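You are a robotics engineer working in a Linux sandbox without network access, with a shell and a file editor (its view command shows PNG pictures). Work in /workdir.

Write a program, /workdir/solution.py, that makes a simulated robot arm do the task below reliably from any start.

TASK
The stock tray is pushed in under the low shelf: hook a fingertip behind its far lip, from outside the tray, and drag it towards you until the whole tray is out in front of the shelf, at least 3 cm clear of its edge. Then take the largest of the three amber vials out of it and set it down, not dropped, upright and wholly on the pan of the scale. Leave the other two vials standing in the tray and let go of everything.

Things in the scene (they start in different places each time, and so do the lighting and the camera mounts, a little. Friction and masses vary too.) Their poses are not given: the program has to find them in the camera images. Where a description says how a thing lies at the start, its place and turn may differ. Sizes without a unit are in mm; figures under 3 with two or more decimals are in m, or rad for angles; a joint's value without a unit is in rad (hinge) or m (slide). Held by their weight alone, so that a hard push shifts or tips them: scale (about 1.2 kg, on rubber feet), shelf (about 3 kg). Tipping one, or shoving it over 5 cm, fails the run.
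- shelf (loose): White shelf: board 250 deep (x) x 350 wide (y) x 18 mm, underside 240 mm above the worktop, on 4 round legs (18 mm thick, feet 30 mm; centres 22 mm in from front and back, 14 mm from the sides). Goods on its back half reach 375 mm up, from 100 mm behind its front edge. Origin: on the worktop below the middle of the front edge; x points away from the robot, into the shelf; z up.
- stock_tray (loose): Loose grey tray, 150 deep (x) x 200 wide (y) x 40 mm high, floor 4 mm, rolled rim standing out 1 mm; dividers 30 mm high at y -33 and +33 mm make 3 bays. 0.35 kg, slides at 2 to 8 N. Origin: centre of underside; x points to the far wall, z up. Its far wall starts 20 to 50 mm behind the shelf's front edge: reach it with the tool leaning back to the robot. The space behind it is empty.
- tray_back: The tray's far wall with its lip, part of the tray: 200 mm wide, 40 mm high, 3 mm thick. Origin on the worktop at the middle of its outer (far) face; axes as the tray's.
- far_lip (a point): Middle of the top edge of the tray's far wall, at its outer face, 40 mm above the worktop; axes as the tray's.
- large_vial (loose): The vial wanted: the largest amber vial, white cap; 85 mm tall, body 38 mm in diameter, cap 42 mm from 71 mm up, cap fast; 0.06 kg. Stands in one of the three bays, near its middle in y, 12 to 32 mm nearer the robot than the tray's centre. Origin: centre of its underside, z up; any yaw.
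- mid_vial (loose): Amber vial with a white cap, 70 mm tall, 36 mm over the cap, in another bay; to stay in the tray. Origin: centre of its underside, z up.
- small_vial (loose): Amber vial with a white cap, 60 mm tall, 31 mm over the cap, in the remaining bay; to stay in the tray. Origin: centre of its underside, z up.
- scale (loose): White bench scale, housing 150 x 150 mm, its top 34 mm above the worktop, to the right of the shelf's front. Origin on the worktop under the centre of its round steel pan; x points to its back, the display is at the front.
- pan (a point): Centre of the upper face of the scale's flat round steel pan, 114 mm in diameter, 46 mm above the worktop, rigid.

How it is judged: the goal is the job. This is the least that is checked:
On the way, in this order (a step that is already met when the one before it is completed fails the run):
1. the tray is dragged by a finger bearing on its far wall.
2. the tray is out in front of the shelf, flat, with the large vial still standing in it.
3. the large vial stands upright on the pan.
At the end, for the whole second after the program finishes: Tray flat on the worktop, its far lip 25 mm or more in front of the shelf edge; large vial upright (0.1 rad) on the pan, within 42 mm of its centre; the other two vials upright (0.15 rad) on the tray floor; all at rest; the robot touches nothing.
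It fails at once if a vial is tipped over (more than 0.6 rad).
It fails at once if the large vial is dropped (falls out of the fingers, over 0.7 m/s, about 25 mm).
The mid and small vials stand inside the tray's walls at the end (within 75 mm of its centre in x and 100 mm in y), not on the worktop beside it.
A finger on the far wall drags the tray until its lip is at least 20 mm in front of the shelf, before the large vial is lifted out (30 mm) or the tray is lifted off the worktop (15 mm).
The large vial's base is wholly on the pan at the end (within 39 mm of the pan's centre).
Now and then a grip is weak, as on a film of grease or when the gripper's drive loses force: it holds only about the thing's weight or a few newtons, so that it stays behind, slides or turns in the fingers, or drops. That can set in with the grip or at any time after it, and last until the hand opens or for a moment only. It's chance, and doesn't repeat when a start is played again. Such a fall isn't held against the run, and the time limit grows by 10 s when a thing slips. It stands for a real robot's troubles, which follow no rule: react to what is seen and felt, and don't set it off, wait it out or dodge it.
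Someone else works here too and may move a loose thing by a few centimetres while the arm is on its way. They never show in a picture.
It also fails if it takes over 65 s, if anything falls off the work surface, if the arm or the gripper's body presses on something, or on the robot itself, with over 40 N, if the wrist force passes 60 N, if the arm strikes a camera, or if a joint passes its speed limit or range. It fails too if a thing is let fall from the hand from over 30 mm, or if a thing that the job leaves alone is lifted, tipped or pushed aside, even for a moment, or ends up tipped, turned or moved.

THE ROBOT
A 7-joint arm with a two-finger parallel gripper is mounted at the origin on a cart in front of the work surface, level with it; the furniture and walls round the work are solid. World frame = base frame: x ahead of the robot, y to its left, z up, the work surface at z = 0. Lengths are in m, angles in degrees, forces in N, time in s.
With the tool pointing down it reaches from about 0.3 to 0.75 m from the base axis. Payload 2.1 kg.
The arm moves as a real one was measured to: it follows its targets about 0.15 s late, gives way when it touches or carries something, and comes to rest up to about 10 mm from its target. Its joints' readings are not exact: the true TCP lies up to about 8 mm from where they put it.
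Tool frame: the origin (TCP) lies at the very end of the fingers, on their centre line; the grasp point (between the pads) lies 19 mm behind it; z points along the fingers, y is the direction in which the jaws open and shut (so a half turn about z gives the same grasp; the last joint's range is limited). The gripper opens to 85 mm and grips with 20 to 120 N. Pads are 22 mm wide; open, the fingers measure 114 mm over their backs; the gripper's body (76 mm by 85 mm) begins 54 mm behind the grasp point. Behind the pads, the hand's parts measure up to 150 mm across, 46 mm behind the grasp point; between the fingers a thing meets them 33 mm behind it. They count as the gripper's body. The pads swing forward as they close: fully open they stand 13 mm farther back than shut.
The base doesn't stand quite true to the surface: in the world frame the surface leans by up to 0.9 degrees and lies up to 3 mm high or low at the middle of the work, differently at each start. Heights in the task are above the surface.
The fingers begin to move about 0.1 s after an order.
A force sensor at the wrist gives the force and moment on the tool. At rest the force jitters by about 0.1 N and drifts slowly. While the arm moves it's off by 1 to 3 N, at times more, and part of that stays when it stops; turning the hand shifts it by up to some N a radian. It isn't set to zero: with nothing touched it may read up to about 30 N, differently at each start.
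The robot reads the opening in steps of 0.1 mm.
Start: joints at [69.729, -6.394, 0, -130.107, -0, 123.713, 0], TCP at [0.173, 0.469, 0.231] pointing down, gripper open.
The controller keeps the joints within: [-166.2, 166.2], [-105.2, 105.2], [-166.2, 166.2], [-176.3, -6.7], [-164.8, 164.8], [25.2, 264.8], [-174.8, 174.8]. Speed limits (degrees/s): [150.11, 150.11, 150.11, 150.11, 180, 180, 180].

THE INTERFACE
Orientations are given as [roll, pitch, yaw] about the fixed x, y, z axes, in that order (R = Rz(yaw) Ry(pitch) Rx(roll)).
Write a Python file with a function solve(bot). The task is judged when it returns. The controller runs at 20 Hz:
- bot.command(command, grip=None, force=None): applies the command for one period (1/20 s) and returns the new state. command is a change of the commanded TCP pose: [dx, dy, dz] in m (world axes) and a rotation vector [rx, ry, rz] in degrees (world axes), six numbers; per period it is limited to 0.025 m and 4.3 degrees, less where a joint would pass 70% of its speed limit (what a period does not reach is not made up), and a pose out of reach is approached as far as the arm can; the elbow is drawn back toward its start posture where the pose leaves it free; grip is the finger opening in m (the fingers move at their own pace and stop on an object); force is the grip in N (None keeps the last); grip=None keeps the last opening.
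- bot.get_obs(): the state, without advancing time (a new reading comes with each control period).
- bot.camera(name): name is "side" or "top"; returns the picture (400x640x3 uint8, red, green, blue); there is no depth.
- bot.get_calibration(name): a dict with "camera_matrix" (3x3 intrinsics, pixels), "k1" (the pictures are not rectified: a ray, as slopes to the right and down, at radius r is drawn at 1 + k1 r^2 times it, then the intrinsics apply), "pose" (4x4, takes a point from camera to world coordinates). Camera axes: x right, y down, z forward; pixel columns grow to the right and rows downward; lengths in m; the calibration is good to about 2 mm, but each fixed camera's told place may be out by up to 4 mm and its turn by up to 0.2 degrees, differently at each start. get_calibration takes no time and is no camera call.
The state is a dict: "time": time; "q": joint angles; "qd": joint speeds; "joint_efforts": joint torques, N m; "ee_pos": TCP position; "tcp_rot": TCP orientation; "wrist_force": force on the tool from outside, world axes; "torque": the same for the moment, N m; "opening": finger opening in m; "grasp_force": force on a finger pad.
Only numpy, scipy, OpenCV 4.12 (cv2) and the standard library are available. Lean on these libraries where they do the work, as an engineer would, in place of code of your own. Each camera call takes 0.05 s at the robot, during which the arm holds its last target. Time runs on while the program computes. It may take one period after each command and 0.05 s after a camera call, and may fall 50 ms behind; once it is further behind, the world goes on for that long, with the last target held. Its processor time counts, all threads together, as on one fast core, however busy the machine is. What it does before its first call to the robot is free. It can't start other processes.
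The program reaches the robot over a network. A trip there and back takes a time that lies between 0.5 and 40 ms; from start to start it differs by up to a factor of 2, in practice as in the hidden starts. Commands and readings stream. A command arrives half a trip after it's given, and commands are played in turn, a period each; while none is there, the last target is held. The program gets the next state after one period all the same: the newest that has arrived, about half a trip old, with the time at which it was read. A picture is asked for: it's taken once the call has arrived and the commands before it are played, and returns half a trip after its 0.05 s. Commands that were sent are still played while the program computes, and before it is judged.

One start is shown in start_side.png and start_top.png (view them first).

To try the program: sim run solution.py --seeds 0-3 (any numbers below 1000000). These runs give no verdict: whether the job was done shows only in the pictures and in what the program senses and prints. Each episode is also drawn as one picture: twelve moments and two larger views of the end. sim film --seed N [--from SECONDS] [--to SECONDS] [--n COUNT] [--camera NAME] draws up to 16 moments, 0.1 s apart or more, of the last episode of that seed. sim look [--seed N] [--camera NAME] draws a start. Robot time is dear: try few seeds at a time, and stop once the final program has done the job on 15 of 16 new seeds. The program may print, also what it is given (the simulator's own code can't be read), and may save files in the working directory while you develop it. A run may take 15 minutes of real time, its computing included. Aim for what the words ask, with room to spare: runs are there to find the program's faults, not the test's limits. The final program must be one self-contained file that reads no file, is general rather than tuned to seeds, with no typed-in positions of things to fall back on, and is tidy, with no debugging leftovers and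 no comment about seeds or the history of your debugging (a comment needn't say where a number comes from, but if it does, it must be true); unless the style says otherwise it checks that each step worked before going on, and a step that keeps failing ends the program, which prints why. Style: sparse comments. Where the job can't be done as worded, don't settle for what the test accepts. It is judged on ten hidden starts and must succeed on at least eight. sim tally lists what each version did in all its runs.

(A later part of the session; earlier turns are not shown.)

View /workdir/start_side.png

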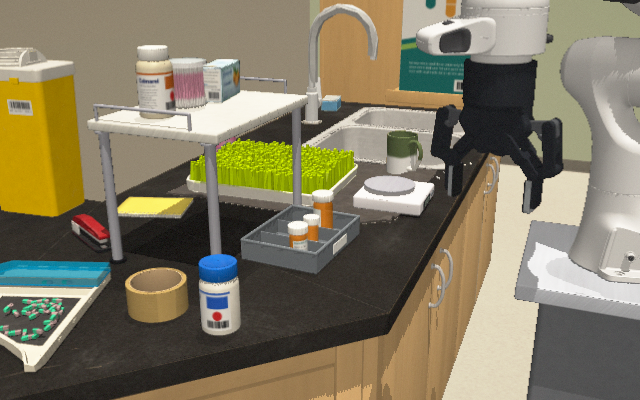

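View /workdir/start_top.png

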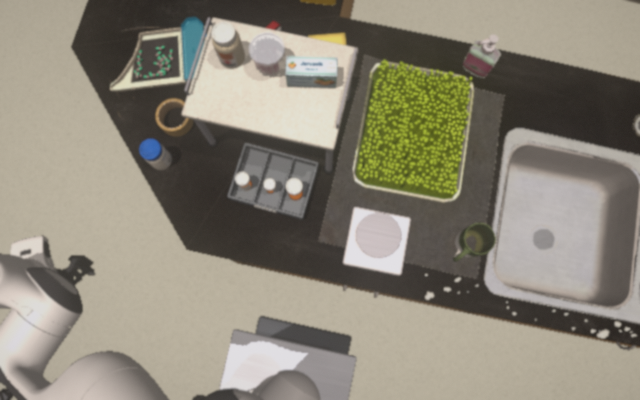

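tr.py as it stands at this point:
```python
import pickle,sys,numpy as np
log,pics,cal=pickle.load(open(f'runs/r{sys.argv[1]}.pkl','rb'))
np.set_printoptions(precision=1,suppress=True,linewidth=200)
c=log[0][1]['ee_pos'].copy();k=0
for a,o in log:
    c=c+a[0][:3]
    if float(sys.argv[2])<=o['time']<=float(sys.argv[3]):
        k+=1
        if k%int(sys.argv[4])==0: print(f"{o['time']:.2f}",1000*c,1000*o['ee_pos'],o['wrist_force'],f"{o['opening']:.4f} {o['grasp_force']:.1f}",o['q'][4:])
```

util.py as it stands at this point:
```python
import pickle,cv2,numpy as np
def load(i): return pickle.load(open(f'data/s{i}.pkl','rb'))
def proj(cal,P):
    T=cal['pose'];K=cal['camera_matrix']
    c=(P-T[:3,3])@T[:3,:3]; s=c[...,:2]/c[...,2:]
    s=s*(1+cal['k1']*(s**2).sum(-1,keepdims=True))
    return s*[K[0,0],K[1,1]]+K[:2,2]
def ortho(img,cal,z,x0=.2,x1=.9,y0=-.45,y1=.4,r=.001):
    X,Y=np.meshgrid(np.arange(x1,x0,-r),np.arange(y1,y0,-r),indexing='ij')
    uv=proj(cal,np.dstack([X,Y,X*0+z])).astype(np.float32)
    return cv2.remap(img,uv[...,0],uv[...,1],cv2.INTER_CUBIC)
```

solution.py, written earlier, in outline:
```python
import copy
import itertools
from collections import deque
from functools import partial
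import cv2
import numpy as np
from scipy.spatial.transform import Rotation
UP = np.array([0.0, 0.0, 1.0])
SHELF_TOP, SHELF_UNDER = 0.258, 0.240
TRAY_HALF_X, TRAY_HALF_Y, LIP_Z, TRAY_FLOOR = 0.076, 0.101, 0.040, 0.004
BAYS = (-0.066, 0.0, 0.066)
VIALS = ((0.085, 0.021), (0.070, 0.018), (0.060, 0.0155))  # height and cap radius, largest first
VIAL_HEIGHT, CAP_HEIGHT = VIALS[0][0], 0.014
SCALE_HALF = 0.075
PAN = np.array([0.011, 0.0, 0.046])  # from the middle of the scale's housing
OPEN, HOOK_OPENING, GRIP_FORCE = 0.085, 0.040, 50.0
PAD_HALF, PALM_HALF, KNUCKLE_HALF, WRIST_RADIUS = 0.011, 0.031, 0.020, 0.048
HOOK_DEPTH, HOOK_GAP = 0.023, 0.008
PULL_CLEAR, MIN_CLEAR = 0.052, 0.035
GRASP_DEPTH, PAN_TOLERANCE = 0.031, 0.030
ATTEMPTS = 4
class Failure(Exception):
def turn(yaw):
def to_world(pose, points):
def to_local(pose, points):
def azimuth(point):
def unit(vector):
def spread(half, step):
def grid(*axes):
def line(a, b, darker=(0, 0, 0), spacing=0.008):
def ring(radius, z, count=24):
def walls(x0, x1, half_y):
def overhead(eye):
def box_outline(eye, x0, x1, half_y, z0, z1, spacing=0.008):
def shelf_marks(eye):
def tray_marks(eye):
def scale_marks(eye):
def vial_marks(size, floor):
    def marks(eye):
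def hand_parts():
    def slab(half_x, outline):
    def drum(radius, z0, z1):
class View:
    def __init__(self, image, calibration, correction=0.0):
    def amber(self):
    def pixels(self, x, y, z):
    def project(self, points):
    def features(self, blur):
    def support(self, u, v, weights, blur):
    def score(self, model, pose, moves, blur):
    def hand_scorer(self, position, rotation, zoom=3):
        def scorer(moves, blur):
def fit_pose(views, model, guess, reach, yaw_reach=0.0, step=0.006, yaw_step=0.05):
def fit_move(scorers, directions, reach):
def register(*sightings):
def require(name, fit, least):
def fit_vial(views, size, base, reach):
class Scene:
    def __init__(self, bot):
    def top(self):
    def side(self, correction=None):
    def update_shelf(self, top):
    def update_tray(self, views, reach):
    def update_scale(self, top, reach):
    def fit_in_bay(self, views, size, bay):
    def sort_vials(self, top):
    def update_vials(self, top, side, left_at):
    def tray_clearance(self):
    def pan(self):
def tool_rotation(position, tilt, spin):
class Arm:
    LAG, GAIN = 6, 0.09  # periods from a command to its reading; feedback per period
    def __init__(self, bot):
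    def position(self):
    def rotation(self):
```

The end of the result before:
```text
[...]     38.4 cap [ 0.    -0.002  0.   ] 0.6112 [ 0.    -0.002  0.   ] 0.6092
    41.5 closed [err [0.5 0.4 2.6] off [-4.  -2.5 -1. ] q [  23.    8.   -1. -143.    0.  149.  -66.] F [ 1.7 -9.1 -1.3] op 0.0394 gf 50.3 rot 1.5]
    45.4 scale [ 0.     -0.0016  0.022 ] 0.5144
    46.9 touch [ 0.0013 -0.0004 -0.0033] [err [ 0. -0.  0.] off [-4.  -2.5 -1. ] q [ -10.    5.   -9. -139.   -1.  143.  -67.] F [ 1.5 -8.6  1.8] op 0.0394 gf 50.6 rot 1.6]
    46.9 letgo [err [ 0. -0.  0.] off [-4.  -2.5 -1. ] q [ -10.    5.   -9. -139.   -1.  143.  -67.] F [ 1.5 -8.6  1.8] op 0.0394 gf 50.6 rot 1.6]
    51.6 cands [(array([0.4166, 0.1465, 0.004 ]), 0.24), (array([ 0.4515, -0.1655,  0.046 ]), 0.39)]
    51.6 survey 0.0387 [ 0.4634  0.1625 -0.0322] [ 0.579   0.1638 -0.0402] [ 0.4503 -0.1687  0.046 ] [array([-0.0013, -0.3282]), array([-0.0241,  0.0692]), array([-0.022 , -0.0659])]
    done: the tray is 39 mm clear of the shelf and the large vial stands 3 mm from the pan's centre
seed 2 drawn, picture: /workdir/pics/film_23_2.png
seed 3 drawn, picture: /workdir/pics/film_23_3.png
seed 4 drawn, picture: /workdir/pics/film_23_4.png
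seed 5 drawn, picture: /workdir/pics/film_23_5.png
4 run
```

```bash
cd /workdir; python tr.py 4 45.8 47.6 1; python tr.py 5 45.4 47.3 2; python tr.py 2 46.5 47.5 1; python tr.py 5 38.4 41.5 3; python tr.py 4 9 11.2 2; cat > hv.py <<'E'
import pickle,sys
from solution import *
from util import load
class B:
    def __init__(s,d):s.d=d
    def camera(s,n):return s.d[n]
    def get_calibration(s,n):return s.d[n+'_cal']
ims=[]
for sd,t2,o1,o2 in((2,38,(-6,-2.5,4.5),(2.5,-2.5,-2.5)),(4,38.3,(-9.5,-1.5,-1.5),(-4.5,-1.5,-2.5))):
    log,pics,cal=pickle.load(open(f'runs/r{sd}.pkl','rb'));S=Scene(B(load(sd)))
    for n,t,m in(('top',4.3,o1),('side',4.3,o1),('side',t2,o2)):
        _,im,o=min([p for p in pics if p[0]==n],key=lambda p:abs(p[2]['time']-t));v=View(im,cal[n],S.side_correction*(n=='side'));R=Rotation.from_euler('xyz',o['tcp_rot'],True);m=np.array(m)/1000
        c=v.project(o['ee_pos'])-[60,90 if n=='side' else 50];im=cv2.warpAffine(v.image,np.array([[5,0,-5*c[0]],[0,5,-5*c[1]]]),(600,600),flags=cv2.INTER_CUBIC);im=(255*(im/255.)**.6).astype(np.uint8)
        for p in hand_parts()[0]: cv2.polylines(im,[cv2.convexHull(np.int32((v.project(o['ee_pos']+m+R.apply(p))-c)*5))],True,(255,0,0))
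        ims.append(im)
cv2.imwrite('o.png',np.vstack([np.hstack(ims[:3]),np.hstack(ims[3:])])[...,::-1])
E
python hv.py
```

View /workdir/o.png

```text
45.87 [ 481.8 -230.1  104.8] [ 463.4 -233.1  128.5] [-8.6 -0.  -3.1] 0.0395 50.3 [ -0.  137.6 -56.8]
45.92 [ 481.5 -230.7  104.5] [ 463.4 -233.4  128.5] [-8.6  0.1 -3. ] 0.0395 50.3 [ -0.  137.6 -56.8]
45.97 [ 481.3 -231.2  104.1] [ 463.3 -233.6  128.5] [-8.8  0.1 -3. ] 0.0395 50.3 [ -0.  137.6 -56.8]
46.02 [ 481.1 -231.8  103.4] [ 463.3 -233.9  128.5] [-8.8  0.  -3.1] 0.0395 50.3 [ -0.  137.6 -56.8]
46.07 [ 480.9 -232.3  102.5] [ 463.1 -234.1  128.5] [-8.8  0.4 -3. ] 0.0395 50.3 [ -0.  137.6 -56.8]
46.12 [ 480.7 -232.8  101.4] [ 462.9 -234.5  128.3] [-8.5  0.2 -3. ] 0.0395 50.3 [ -0.  137.6 -56.8]
46.17 [ 480.5 -233.2  100.2] [ 462.5 -235.   128.1] [-9.   0.1 -3. ] 0.0395 50.3 [ -0.  137.6 -56.8]
46.22 [ 480.3 -233.6   98.8] [ 462.1 -235.5  127.6] [-8.7 -0.1 -3.1] 0.0395 50.3 [ -0.  137.6 -56.8]
46.27 [ 480.2 -234.    97.3] [ 461.5 -235.9  126.9] [-8.9 -0.1 -2.9] 0.0395 50.3 [ -0.  137.6 -56.8]
46.32 [ 480.2 -234.3   95.6] [ 460.9 -236.3  126. ] [-8.8 -0.2 -3.1] 0.0395 50.3 [ -0.  137.6 -56.8]
46.37 [ 480.2 -234.6   93.9] [ 460.2 -236.5  124.8] [-8.8 -0.1 -2.9] 0.0395 50.3 [ -0.  137.6 -56.8]
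46.42 [ 480.2 -234.9   92.1] [ 459.5 -236.7  123.3] [-8.5  0.1 -3.2] 0.0395 50.3 [ -0.  137.6 -56.8]
46.47 [ 480.3 -235.2   90.2] [ 458.9 -236.8  121.8] [-8.8  0.3 -3. ] 0.0395 50.3 [ -0.  137.6 -56.8]
46.52 [ 480.5 -235.4   88.3] [ 458.5 -236.9  120.2] [-8.6  0.4 -3. ] 0.0395 50.3 [ -0.  137.7 -56.8]
46.57 [ 480.7 -235.7   86.4] [ 458.3 -237.2  118.5] [-8.7  0.2 -2.7] 0.0395 50.3 [ -0.  137.9 -56.8]
46.62 [ 481.  -235.9   84.6] [ 458.4 -237.4  116.7] [-8.7  0.1 -3. ] 0.0395 50.3 [ -0.  138.1 -56.8]
46.67 [ 481.2 -236.1   82.8] [ 458.4 -237.7  114.8] [-8.7  0.3 -2.8] 0.0395 50.3 [ -0.  138.3 -56.8]
46.72 [ 481.4 -236.3   81.1] [ 458.6 -237.9  112.8] [-8.8  0.6 -3. ] 0.0395 50.3 [ -0.  138.6 -56.8]
46.77 [ 481.6 -236.4   79.4] [ 458.7 -238.2  110.9] [-8.4  0.3 -3. ] 0.0395 50.3 [  0.  138.8 -56.8]
46.82 [ 481.8 -236.5   77.9] [ 458.9 -238.4  108.9] [-8.4  0.5 -3.3] 0.0395 50.3 [  0.  139.1 -56.8]
46.87 [ 482.  -236.6   76.5] [ 459.1 -238.5  107. ] [-8.3  0.4 -3. ] 0.0395 50.3 [  0.1 139.3 -56.8]
46.92 [ 482.1 -236.7   75.3] [ 459.4 -238.8  105.5] [-12.6   2.1  14.6] 0.0395 51.4 [  0.1 139.6 -56.8]
46.97 [ 480.7 -235.9   82.6] [ 460.4 -239.2  105.9] [-8.  -0.2 -2.3] 0.0395 50.3 [  0.1 139.6 -56.8]
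47.02 [ 480.7 -235.9   82.6] [ 460.8 -239.4  105.6] [-9.5  0.5  4.2] 0.0395 50.6 [  0.1 139.7 -56.8]
47.07 [ 480.7 -235.9   82.6] [ 461.1 -239.5  105.8] [-8.9  0.2 -1.1] 0.0395 50.4 [  0.1 139.7 -56.8]
47.12 [ 480.7 -235.9   82.6] [ 461.3 -239.5  105.8] [-8.8 -0.  -2.9] 0.0400 24.9 [  0.1 139.7 -56.8]
47.17 [ 480.7 -235.9   82.6] [ 461.4 -239.4  105.8] [-8.7 -0.1 -2.4] 0.0467 0.0 [  0.1 139.7 -56.8]
47.22 [ 480.7 -235.9   82.6] [ 461.4 -239.3  105.8] [-8.7 -0.1 -2.6] 0.0540 0.0 [  0.1 139.7 -56.8]
47.27 [ 480.7 -235.9   82.6] [ 461.6 -239.2  105.8] [-8.7 -0.1 -2.6] 0.0613 0.0 [  0.1 139.7 -56.8]
47.32 [ 480.7 -235.9   82.6] [ 461.6 -239.2  105.8] [-8.8 -0.  -2.5] 0.0684 0.0 [  0.1 139.7 -56.8]
47.37 [ 480.7 -235.9   82.6] [ 461.7 -239.1  105.8] [-8.8 -0.  -2.6] 0.0753 0.0 [  0.1 139.7 -56.8]
47.42 [ 480.7 -235.9   82.6] [ 461.7 -239.1  105.8] [-8.7 -0.  -2.6] 0.0818 0.0 [  0.1 139.7 -56.8]
47.47 [ 480.7 -235.9   82.6] [ 461.8 -239.   105.7] [-8.7 -0.2 -2.4] 0.0849 0.0 [  0.1 139.7 -56.8]
47.52 [ 480.7 -235.9   82.6] [ 461.8 -238.9  105.7] [-8.8 -0.1 -2.6] 0.0850 0.0 [  0.1 139.7 -56.8]
47.57 [ 480.5 -235.9   83.6] [ 461.9 -238.9  105.7] [-8.9 -0.  -2.5] 0.0850 0.0 [  0.1 139.7 -56.8]
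45.51 [ 476.  -156.6  103. ] [ 454.7 -159.6  131.2] [ 2.  -8.6 -2.3] 0.0394 50.2 [ -1.8 138.7 -66.3]
45.61 [ 475.9 -157.8  101.7] [ 454.9 -159.9  131.2] [ 2.  -8.4 -2.1] 0.0394 50.2 [ -1.7 138.7 -66.3]
45.71 [ 475.8 -158.9   99.6] [ 454.5 -160.8  130.9] [ 2.1 -8.7 -2.1] 0.0394 50.2 [ -1.7 138.7 -66.3]
45.81 [ 475.8 -159.8   96.8] [ 453.8 -161.9  129.9] [ 2.  -8.7 -2.1] 0.0394 50.2 [ -1.7 138.7 -66.3]
45.91 [ 475.9 -160.5   93.5] [ 452.8 -162.9  128. ] [ 2.  -8.5 -1.7] 0.0394 50.2 [ -1.6 138.7 -66.3]
46.01 [ 476.2 -161.1   89.8] [ 452.5 -163.6  125.4] [ 2.4 -8.5 -2.2] 0.0394 50.2 [ -1.5 139.  -66.3]
46.11 [ 476.6 -161.5   85.9] [ 452.7 -164.2  122. ] [ 2.  -8.1 -1.9] 0.0394 50.2 [ -1.4 139.4 -66.4]
46.21 [ 476.9 -161.9   82. ] [ 453.  -164.7  118.1] [ 2.3 -8.6 -2.1] 0.0394 50.2 [ -1.3 140.  -66.5]
46.31 [ 477.1 -162.1   78.3] [ 453.4 -165.1  114. ] [ 2.2 -8.8 -2. ] 0.0394 50.2 [ -1.2 140.5 -66.5]
46.41 [ 477.2 -162.3   75. ] [ 453.8 -165.5  110. ] [ 2.1 -8.4 -1.9] 0.0394 50.2 [ -1.  141.1 -66.6]
46.51 [ 477.3 -162.4   72.2] [ 454.1 -165.8  106.3] [ 1.9 -8.5 -2. ] 0.0394 50.2 [ -0.9 141.6 -66.7]
46.61 [ 477.3 -162.4   70.1] [ 454.4 -166.   102.9] [ 2.3 -8.6 -2.4] 0.0394 50.2 [ -0.9 142.  -66.7]
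46.71 [ 477.3 -162.4   68.8] [ 454.7 -166.2  100.2] [ 1.6 -8.7  0.1] 0.0394 50.7 [ -0.8 142.4 -66.7]
46.81 [ 477.2 -162.4   68.4] [ 455.5 -166.6  100.2] [ 1.8 -8.7  1. ] 0.0394 50.5 [ -0.8 142.5 -66.8]
46.91 [ 478.3 -162.8   75.1] [ 455.6 -166.6  100.1] [ 1.5 -8.6  1.8] 0.0394 50.6 [ -0.8 142.6 -66.8]
47.01 [ 478.3 -162.8   75.1] [ 455.8 -166.7  100.3] [ 1.6 -8.7 -0.8] 0.0394 50.4 [ -0.8 142.6 -66.8]
47.11 [ 478.3 -162.8   75.1] [ 457.3 -167.1  101.3] [ 1.9 -8.8 -1.1] 0.0464 0.0 [ -0.8 142.6 -66.8]
47.21 [ 478.3 -162.8   75.1] [ 458.5 -167.3  102.1] [ 1.9 -8.6 -1.8] 0.0612 0.0 [ -0.8 142.6 -66.8]
46.52 [ 501.5 -104.9  104.9] [ 488.9 -107.   122.3] [ -0.6  -3.1 -11.1] 0.0395 50.3 [ -0.  138.5 -50.1]
46.58 [ 501.7 -105.   103. ] [ 488.8 -107.1  120.6] [ -0.4  -3.3 -11.5] 0.0395 50.3 [  0.  138.7 -50.1]
46.62 [ 501.8 -105.1  101.1] [ 488.9 -107.1  118.7] [ -0.5  -3.4 -11.2] 0.0395 50.3 [  0.  138.9 -50.1]
46.67 [ 502.  -105.2   99.3] [ 489.1 -107.3  116.8] [ -0.6  -3.  -11.1] 0.0395 50.3 [  0.1 139.1 -50.1]
46.73 [ 502.2 -105.3   97.5] [ 489.3 -107.4  114.7] [ -0.7  -3.  -11.2] 0.0395 50.3 [  0.1 139.4 -50.1]
46.77 [ 502.3 -105.3   95.7] [ 489.5 -107.5  112.7] [ -0.8  -3.  -11. ] 0.0395 50.3 [  0.1 139.6 -50.1]
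46.83 [ 502.4 -105.4   94.1] [ 489.7 -107.6  110.7] [ -1.1  -3.  -11.1] 0.0395 50.3 [  0.2 139.9 -50.1]
46.88 [ 502.5 -105.4   92.6] [ 489.9 -107.7  108.7] [ -0.7  -3.1 -11. ] 0.0395 50.3 [  0.2 140.1 -50.1]
46.92 [ 502.6 -105.5   91.3] [ 490.1 -107.7  106.9] [  0.1  -3.3 -11.3] 0.0395 50.3 [  0.2 140.4 -50.1]
46.98 [ 502.7 -105.5   90.1] [ 490.3 -107.8  105.1] [ -0.3  -3.  -11.1] 0.0395 50.3 [  0.3 140.6 -50.1]
47.02 [ 502.7 -105.5   89. ] [ 490.5 -107.9  103.5] [ -0.   -2.9 -11. ] 0.0395 50.3 [  0.3 140.8 -50.1]
47.08 [ 502.7 -105.5   88.2] [ 490.6 -108.   102.1] [ -0.5  -2.9 -11.1] 0.0395 50.3 [  0.3 141.  -50.1]
47.12 [ 502.7 -105.5   87.4] [ 490.8 -108.   100.8] [ -0.6  -2.7 -11.5] 0.0395 50.3 [  0.3 141.2 -50.1]
47.17 [ 502.7 -105.5   86.9] [ 491.2 -108.1  100.1] [-2.  -2.3 -4. ] 0.0395 50.8 [  0.3 141.4 -50.1]
47.23 [ 503.1 -105.6   92.1] [ 491.5 -108.2  100.2] [-1.1 -2.8 -8.5] 0.0395 50.5 [  0.3 141.4 -50.1]
47.27 [ 503.1 -105.6   92.1] [ 491.6 -108.1  100.2] [-1.1 -2.9 -7.8] 0.0395 50.5 [  0.3 141.4 -50.1]
47.33 [ 503.1 -105.6   92.1] [ 491.7 -108.2  100.3] [-1.2 -2.9 -9. ] 0.0395 50.4 [  0.3 141.4 -50.1]
47.38 [ 503.1 -105.6   92.1] [ 492.  -108.2  100.4] [ -0.7  -3.  -10.9] 0.0408 2.4 [  0.3 141.4 -50.1]
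47.42 [ 503.1 -105.6   92.1] [ 492.2 -108.1  100.6] [ -0.5  -3.2 -10.3] 0.0477 0.0 [  0.3 141.4 -50.1]
47.48 [ 503.1 -105.6   92.1] [ 492.4 -108.2  100.7] [ -0.6  -3.  -10.3] 0.0552 0.0 [  0.3 141.4 -50.1]
38.52 [462.5 174.9  90.8] [439.5 171.4 121.9] [ 1.5 -8.8 -1.7] 0.0850 0.0 [  0.2 140.  -65.7]
38.67 [462.  174.8  84.4] [439.4 171.2 121.1] [ 1.2 -8.8 -1.4] 0.0850 0.0 [  0.2 140.1 -65.7]
38.82 [461.4 174.7  74.8] [439.6 171.1 116.9] [ 1.3 -9.2 -1.2] 0.0850 0.0 [  0.2 140.6 -65.7]
38.97 [460.4 174.7  63.5] [439.7 171.  108. ] [ 1.9 -8.6 -1.6] 0.0850 0.0 [  0.2 141.7 -65.7]
39.12 [459.4 174.8  52.2] [438.9 170.4  95.9] [ 1.3 -9.4 -0.8] 0.0850 0.0 [  0.2 143.4 -65.7]
39.27 [458.4 175.   42.8] [438.1 169.9  83.9] [ 1.8 -9.4 -1.4] 0.0850 0.0 [  0.2 145.2 -65.7]
39.42 [457.7 175.3  36.5] [437.6 169.5  73.7] [ 1.5 -9.4 -1.5] 0.0850 0.0 [  0.2 146.8 -65.7]
39.57 [457.2 175.8  34.2] [437.5 169.3  66.4] [ 1.7 -8.8 -1.3] 0.0850 0.0 [  0.2 147.9 -65.7]
39.72 [456.7 176.2  34. ] [437.5 169.9  62.8] [ 1.5 -8.9 -1.5] 0.0850 0.0 [  0.2 148.5 -65.7]
39.87 [456.2 176.4  34. ] [437.6 170.7  62.6] [ 1.5 -8.8 -1.4] 0.0850 0.0 [  0.2 148.6 -65.7]
40.02 [455.6 176.5  34. ] [437.3 171.2  62.5] [ 1.4 -8.8 -1.4] 0.0850 0.0 [  0.2 148.6 -65.7]
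40.17 [455.1 176.4  34. ] [437.  171.3  62.4] [ 1.8 -8.9 -1.5] 0.0850 0.0 [  0.2 148.6 -65.7]
40.32 [454.7 176.4  34. ] [436.5 171.3  62.1] [ 1.6 -8.9 -1.5] 0.0850 0.0 [  0.2 148.7 -65.7]
40.47 [454.4 176.3  34. ] [436.2 171.4  61.8] [ 1.4 -9.  -1.4] 0.0850 0.0 [  0.2 148.7 -65.7]
40.62 [454.2 176.2  34. ] [436.  171.3  61.6] [ 1.6 -8.9 -1.5] 0.0850 0.0 [  0.2 148.7 -65.7]
40.77 [454.1 176.1  34. ] [435.9 171.3  61.5] [ 1.7 -8.9 -1.5] 0.0850 0.0 [  0.2 148.7 -65.7]
40.92 [454.  176.1  34. ] [435.7 171.3  61.4] [ 1.5 -9.  -1.4] 0.0850 0.0 [  0.2 148.8 -65.7]
41.07 [453.9 176.1  34. ] [435.6 171.3  61.4] [ 1.6 -9.  -1.3] 0.0850 0.0 [  0.2 148.8 -65.7]
41.22 [453.9 176.1  34. ] [435.6 171.3  61.3] [ 1.6 -8.8 -1.5] 0.0717 0.0 [  0.2 148.8 -65.7]
41.37 [453.9 176.1  34. ] [435.6 171.3  61.3] [ 1.5 -9.  -1.4] 0.0499 0.0 [  0.2 148.8 -65.7]
9.07 [606.2 161.7  99.7] [582.2 153.5 127.6] [-7.2 -0.9 -2. ] 0.0400 0.0 [   8.1  192.8 -169.4]
9.17 [608.1 162.3  95.9] [582.1 153.6 126.6] [-7.3 -0.9 -1.5] 0.0400 0.0 [   7.9  192.9 -169.3]
9.27 [610.8 163.1  91.3] [582.4 153.7 124.2] [-6.9 -1.1 -2. ] 0.0400 0.0 [   7.6  193.1 -169.1]
9.37 [614.2 164.   86. ] [583.5 154.  120.4] [-7.1 -0.8 -1.8] 0.0400 0.0 [   7.4  193.4 -168.9]
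9.47 [618.3 165.1  80.2] [585.7 154.7 115.8] [-7.  -0.7 -1.9] 0.0400 0.0 [   7.1  193.9 -168.7]
9.57 [622.9 166.4  74. ] [588.9 155.6 110.5] [-7.5 -1.1 -1.7] 0.0400 0.0 [   6.9  194.3 -168.6]
9.67 [627.8 167.7  67.5] [592.9 156.7 104.7] [-7.  -0.9 -1.7] 0.0400 0.0 [   6.7  194.7 -168.4]
9.77 [632.9 169.   60.7] [597.3 157.9  98.4] [-7.4 -0.9 -1.7] 0.0400 0.0 [   6.5  195.1 -168.3]
9.87 [638.1 170.4  54. ] [602.1 159.2  91.8] [-7.6 -1.3 -1.9] 0.0400 0.0 [   6.2  195.5 -168.1]
9.97 [643.2 171.8  47.3] [607.1 160.6  85. ] [-7.5 -1.7 -2. ] 0.0400 0.0 [   6.   195.9 -168. ]
10.07 [648.2 173.1  40.8] [612.3 161.9  78.2] [-7.5 -1.2 -2.5] 0.0400 0.0 [   5.9  196.2 -167.9]
10.17 [652.8 174.3  34.6] [617.4 163.3  71.5] [-7.1 -1.  -2. ] 0.0400 0.0 [   5.7  196.5 -167.7]
10.27 [657.1 175.4  29. ] [622.5 164.6  64.9] [-7.1 -0.6 -2.6] 0.0400 0.0 [   5.5  196.7 -167.6]
10.37 [660.8 176.4  24. ] [627.3 165.9  58.7] [-7.2 -0.8 -2.9] 0.0400 0.0 [   5.3  197.  -167.5]
10.47 [663.9 177.2  19.8] [631.7 167.1  53. ] [-7.1 -1.1 -2.5] 0.0400 0.0 [   5.1  197.1 -167.3]
10.57 [666.3 177.9  16.5] [635.6 168.1  47.9] [-6.9 -1.  -2.5] 0.0400 0.0 [   5.   197.3 -167.2]
10.67 [668.  178.3  14.3] [639.1 169.1  43.6] [-7.3 -1.  -2.3] 0.0400 0.0 [   4.8  197.4 -167.1]
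10.77 [668.8 178.5  13. ] [641.9 169.8  40.2] [-7.  -1.2 -2.7] 0.0400 0.0 [   4.7  197.5 -167. ]
10.87 [668.9 178.5  12.6] [644.  170.4  37.9] [-7.3 -0.8 -2.3] 0.0400 0.0 [   4.5  197.6 -166.8]
10.97 [668.9 178.5  12.3] [645.3 170.7  36.6] [-6.9 -0.8 -2.3] 0.0400 0.0 [   4.4  197.7 -166.7]
11.07 [668.9 178.5  11.9] [645.9 170.9  36.2] [-7.1 -0.7 -2.1] 0.0400 0.0 [   4.3  197.7 -166.6]
```

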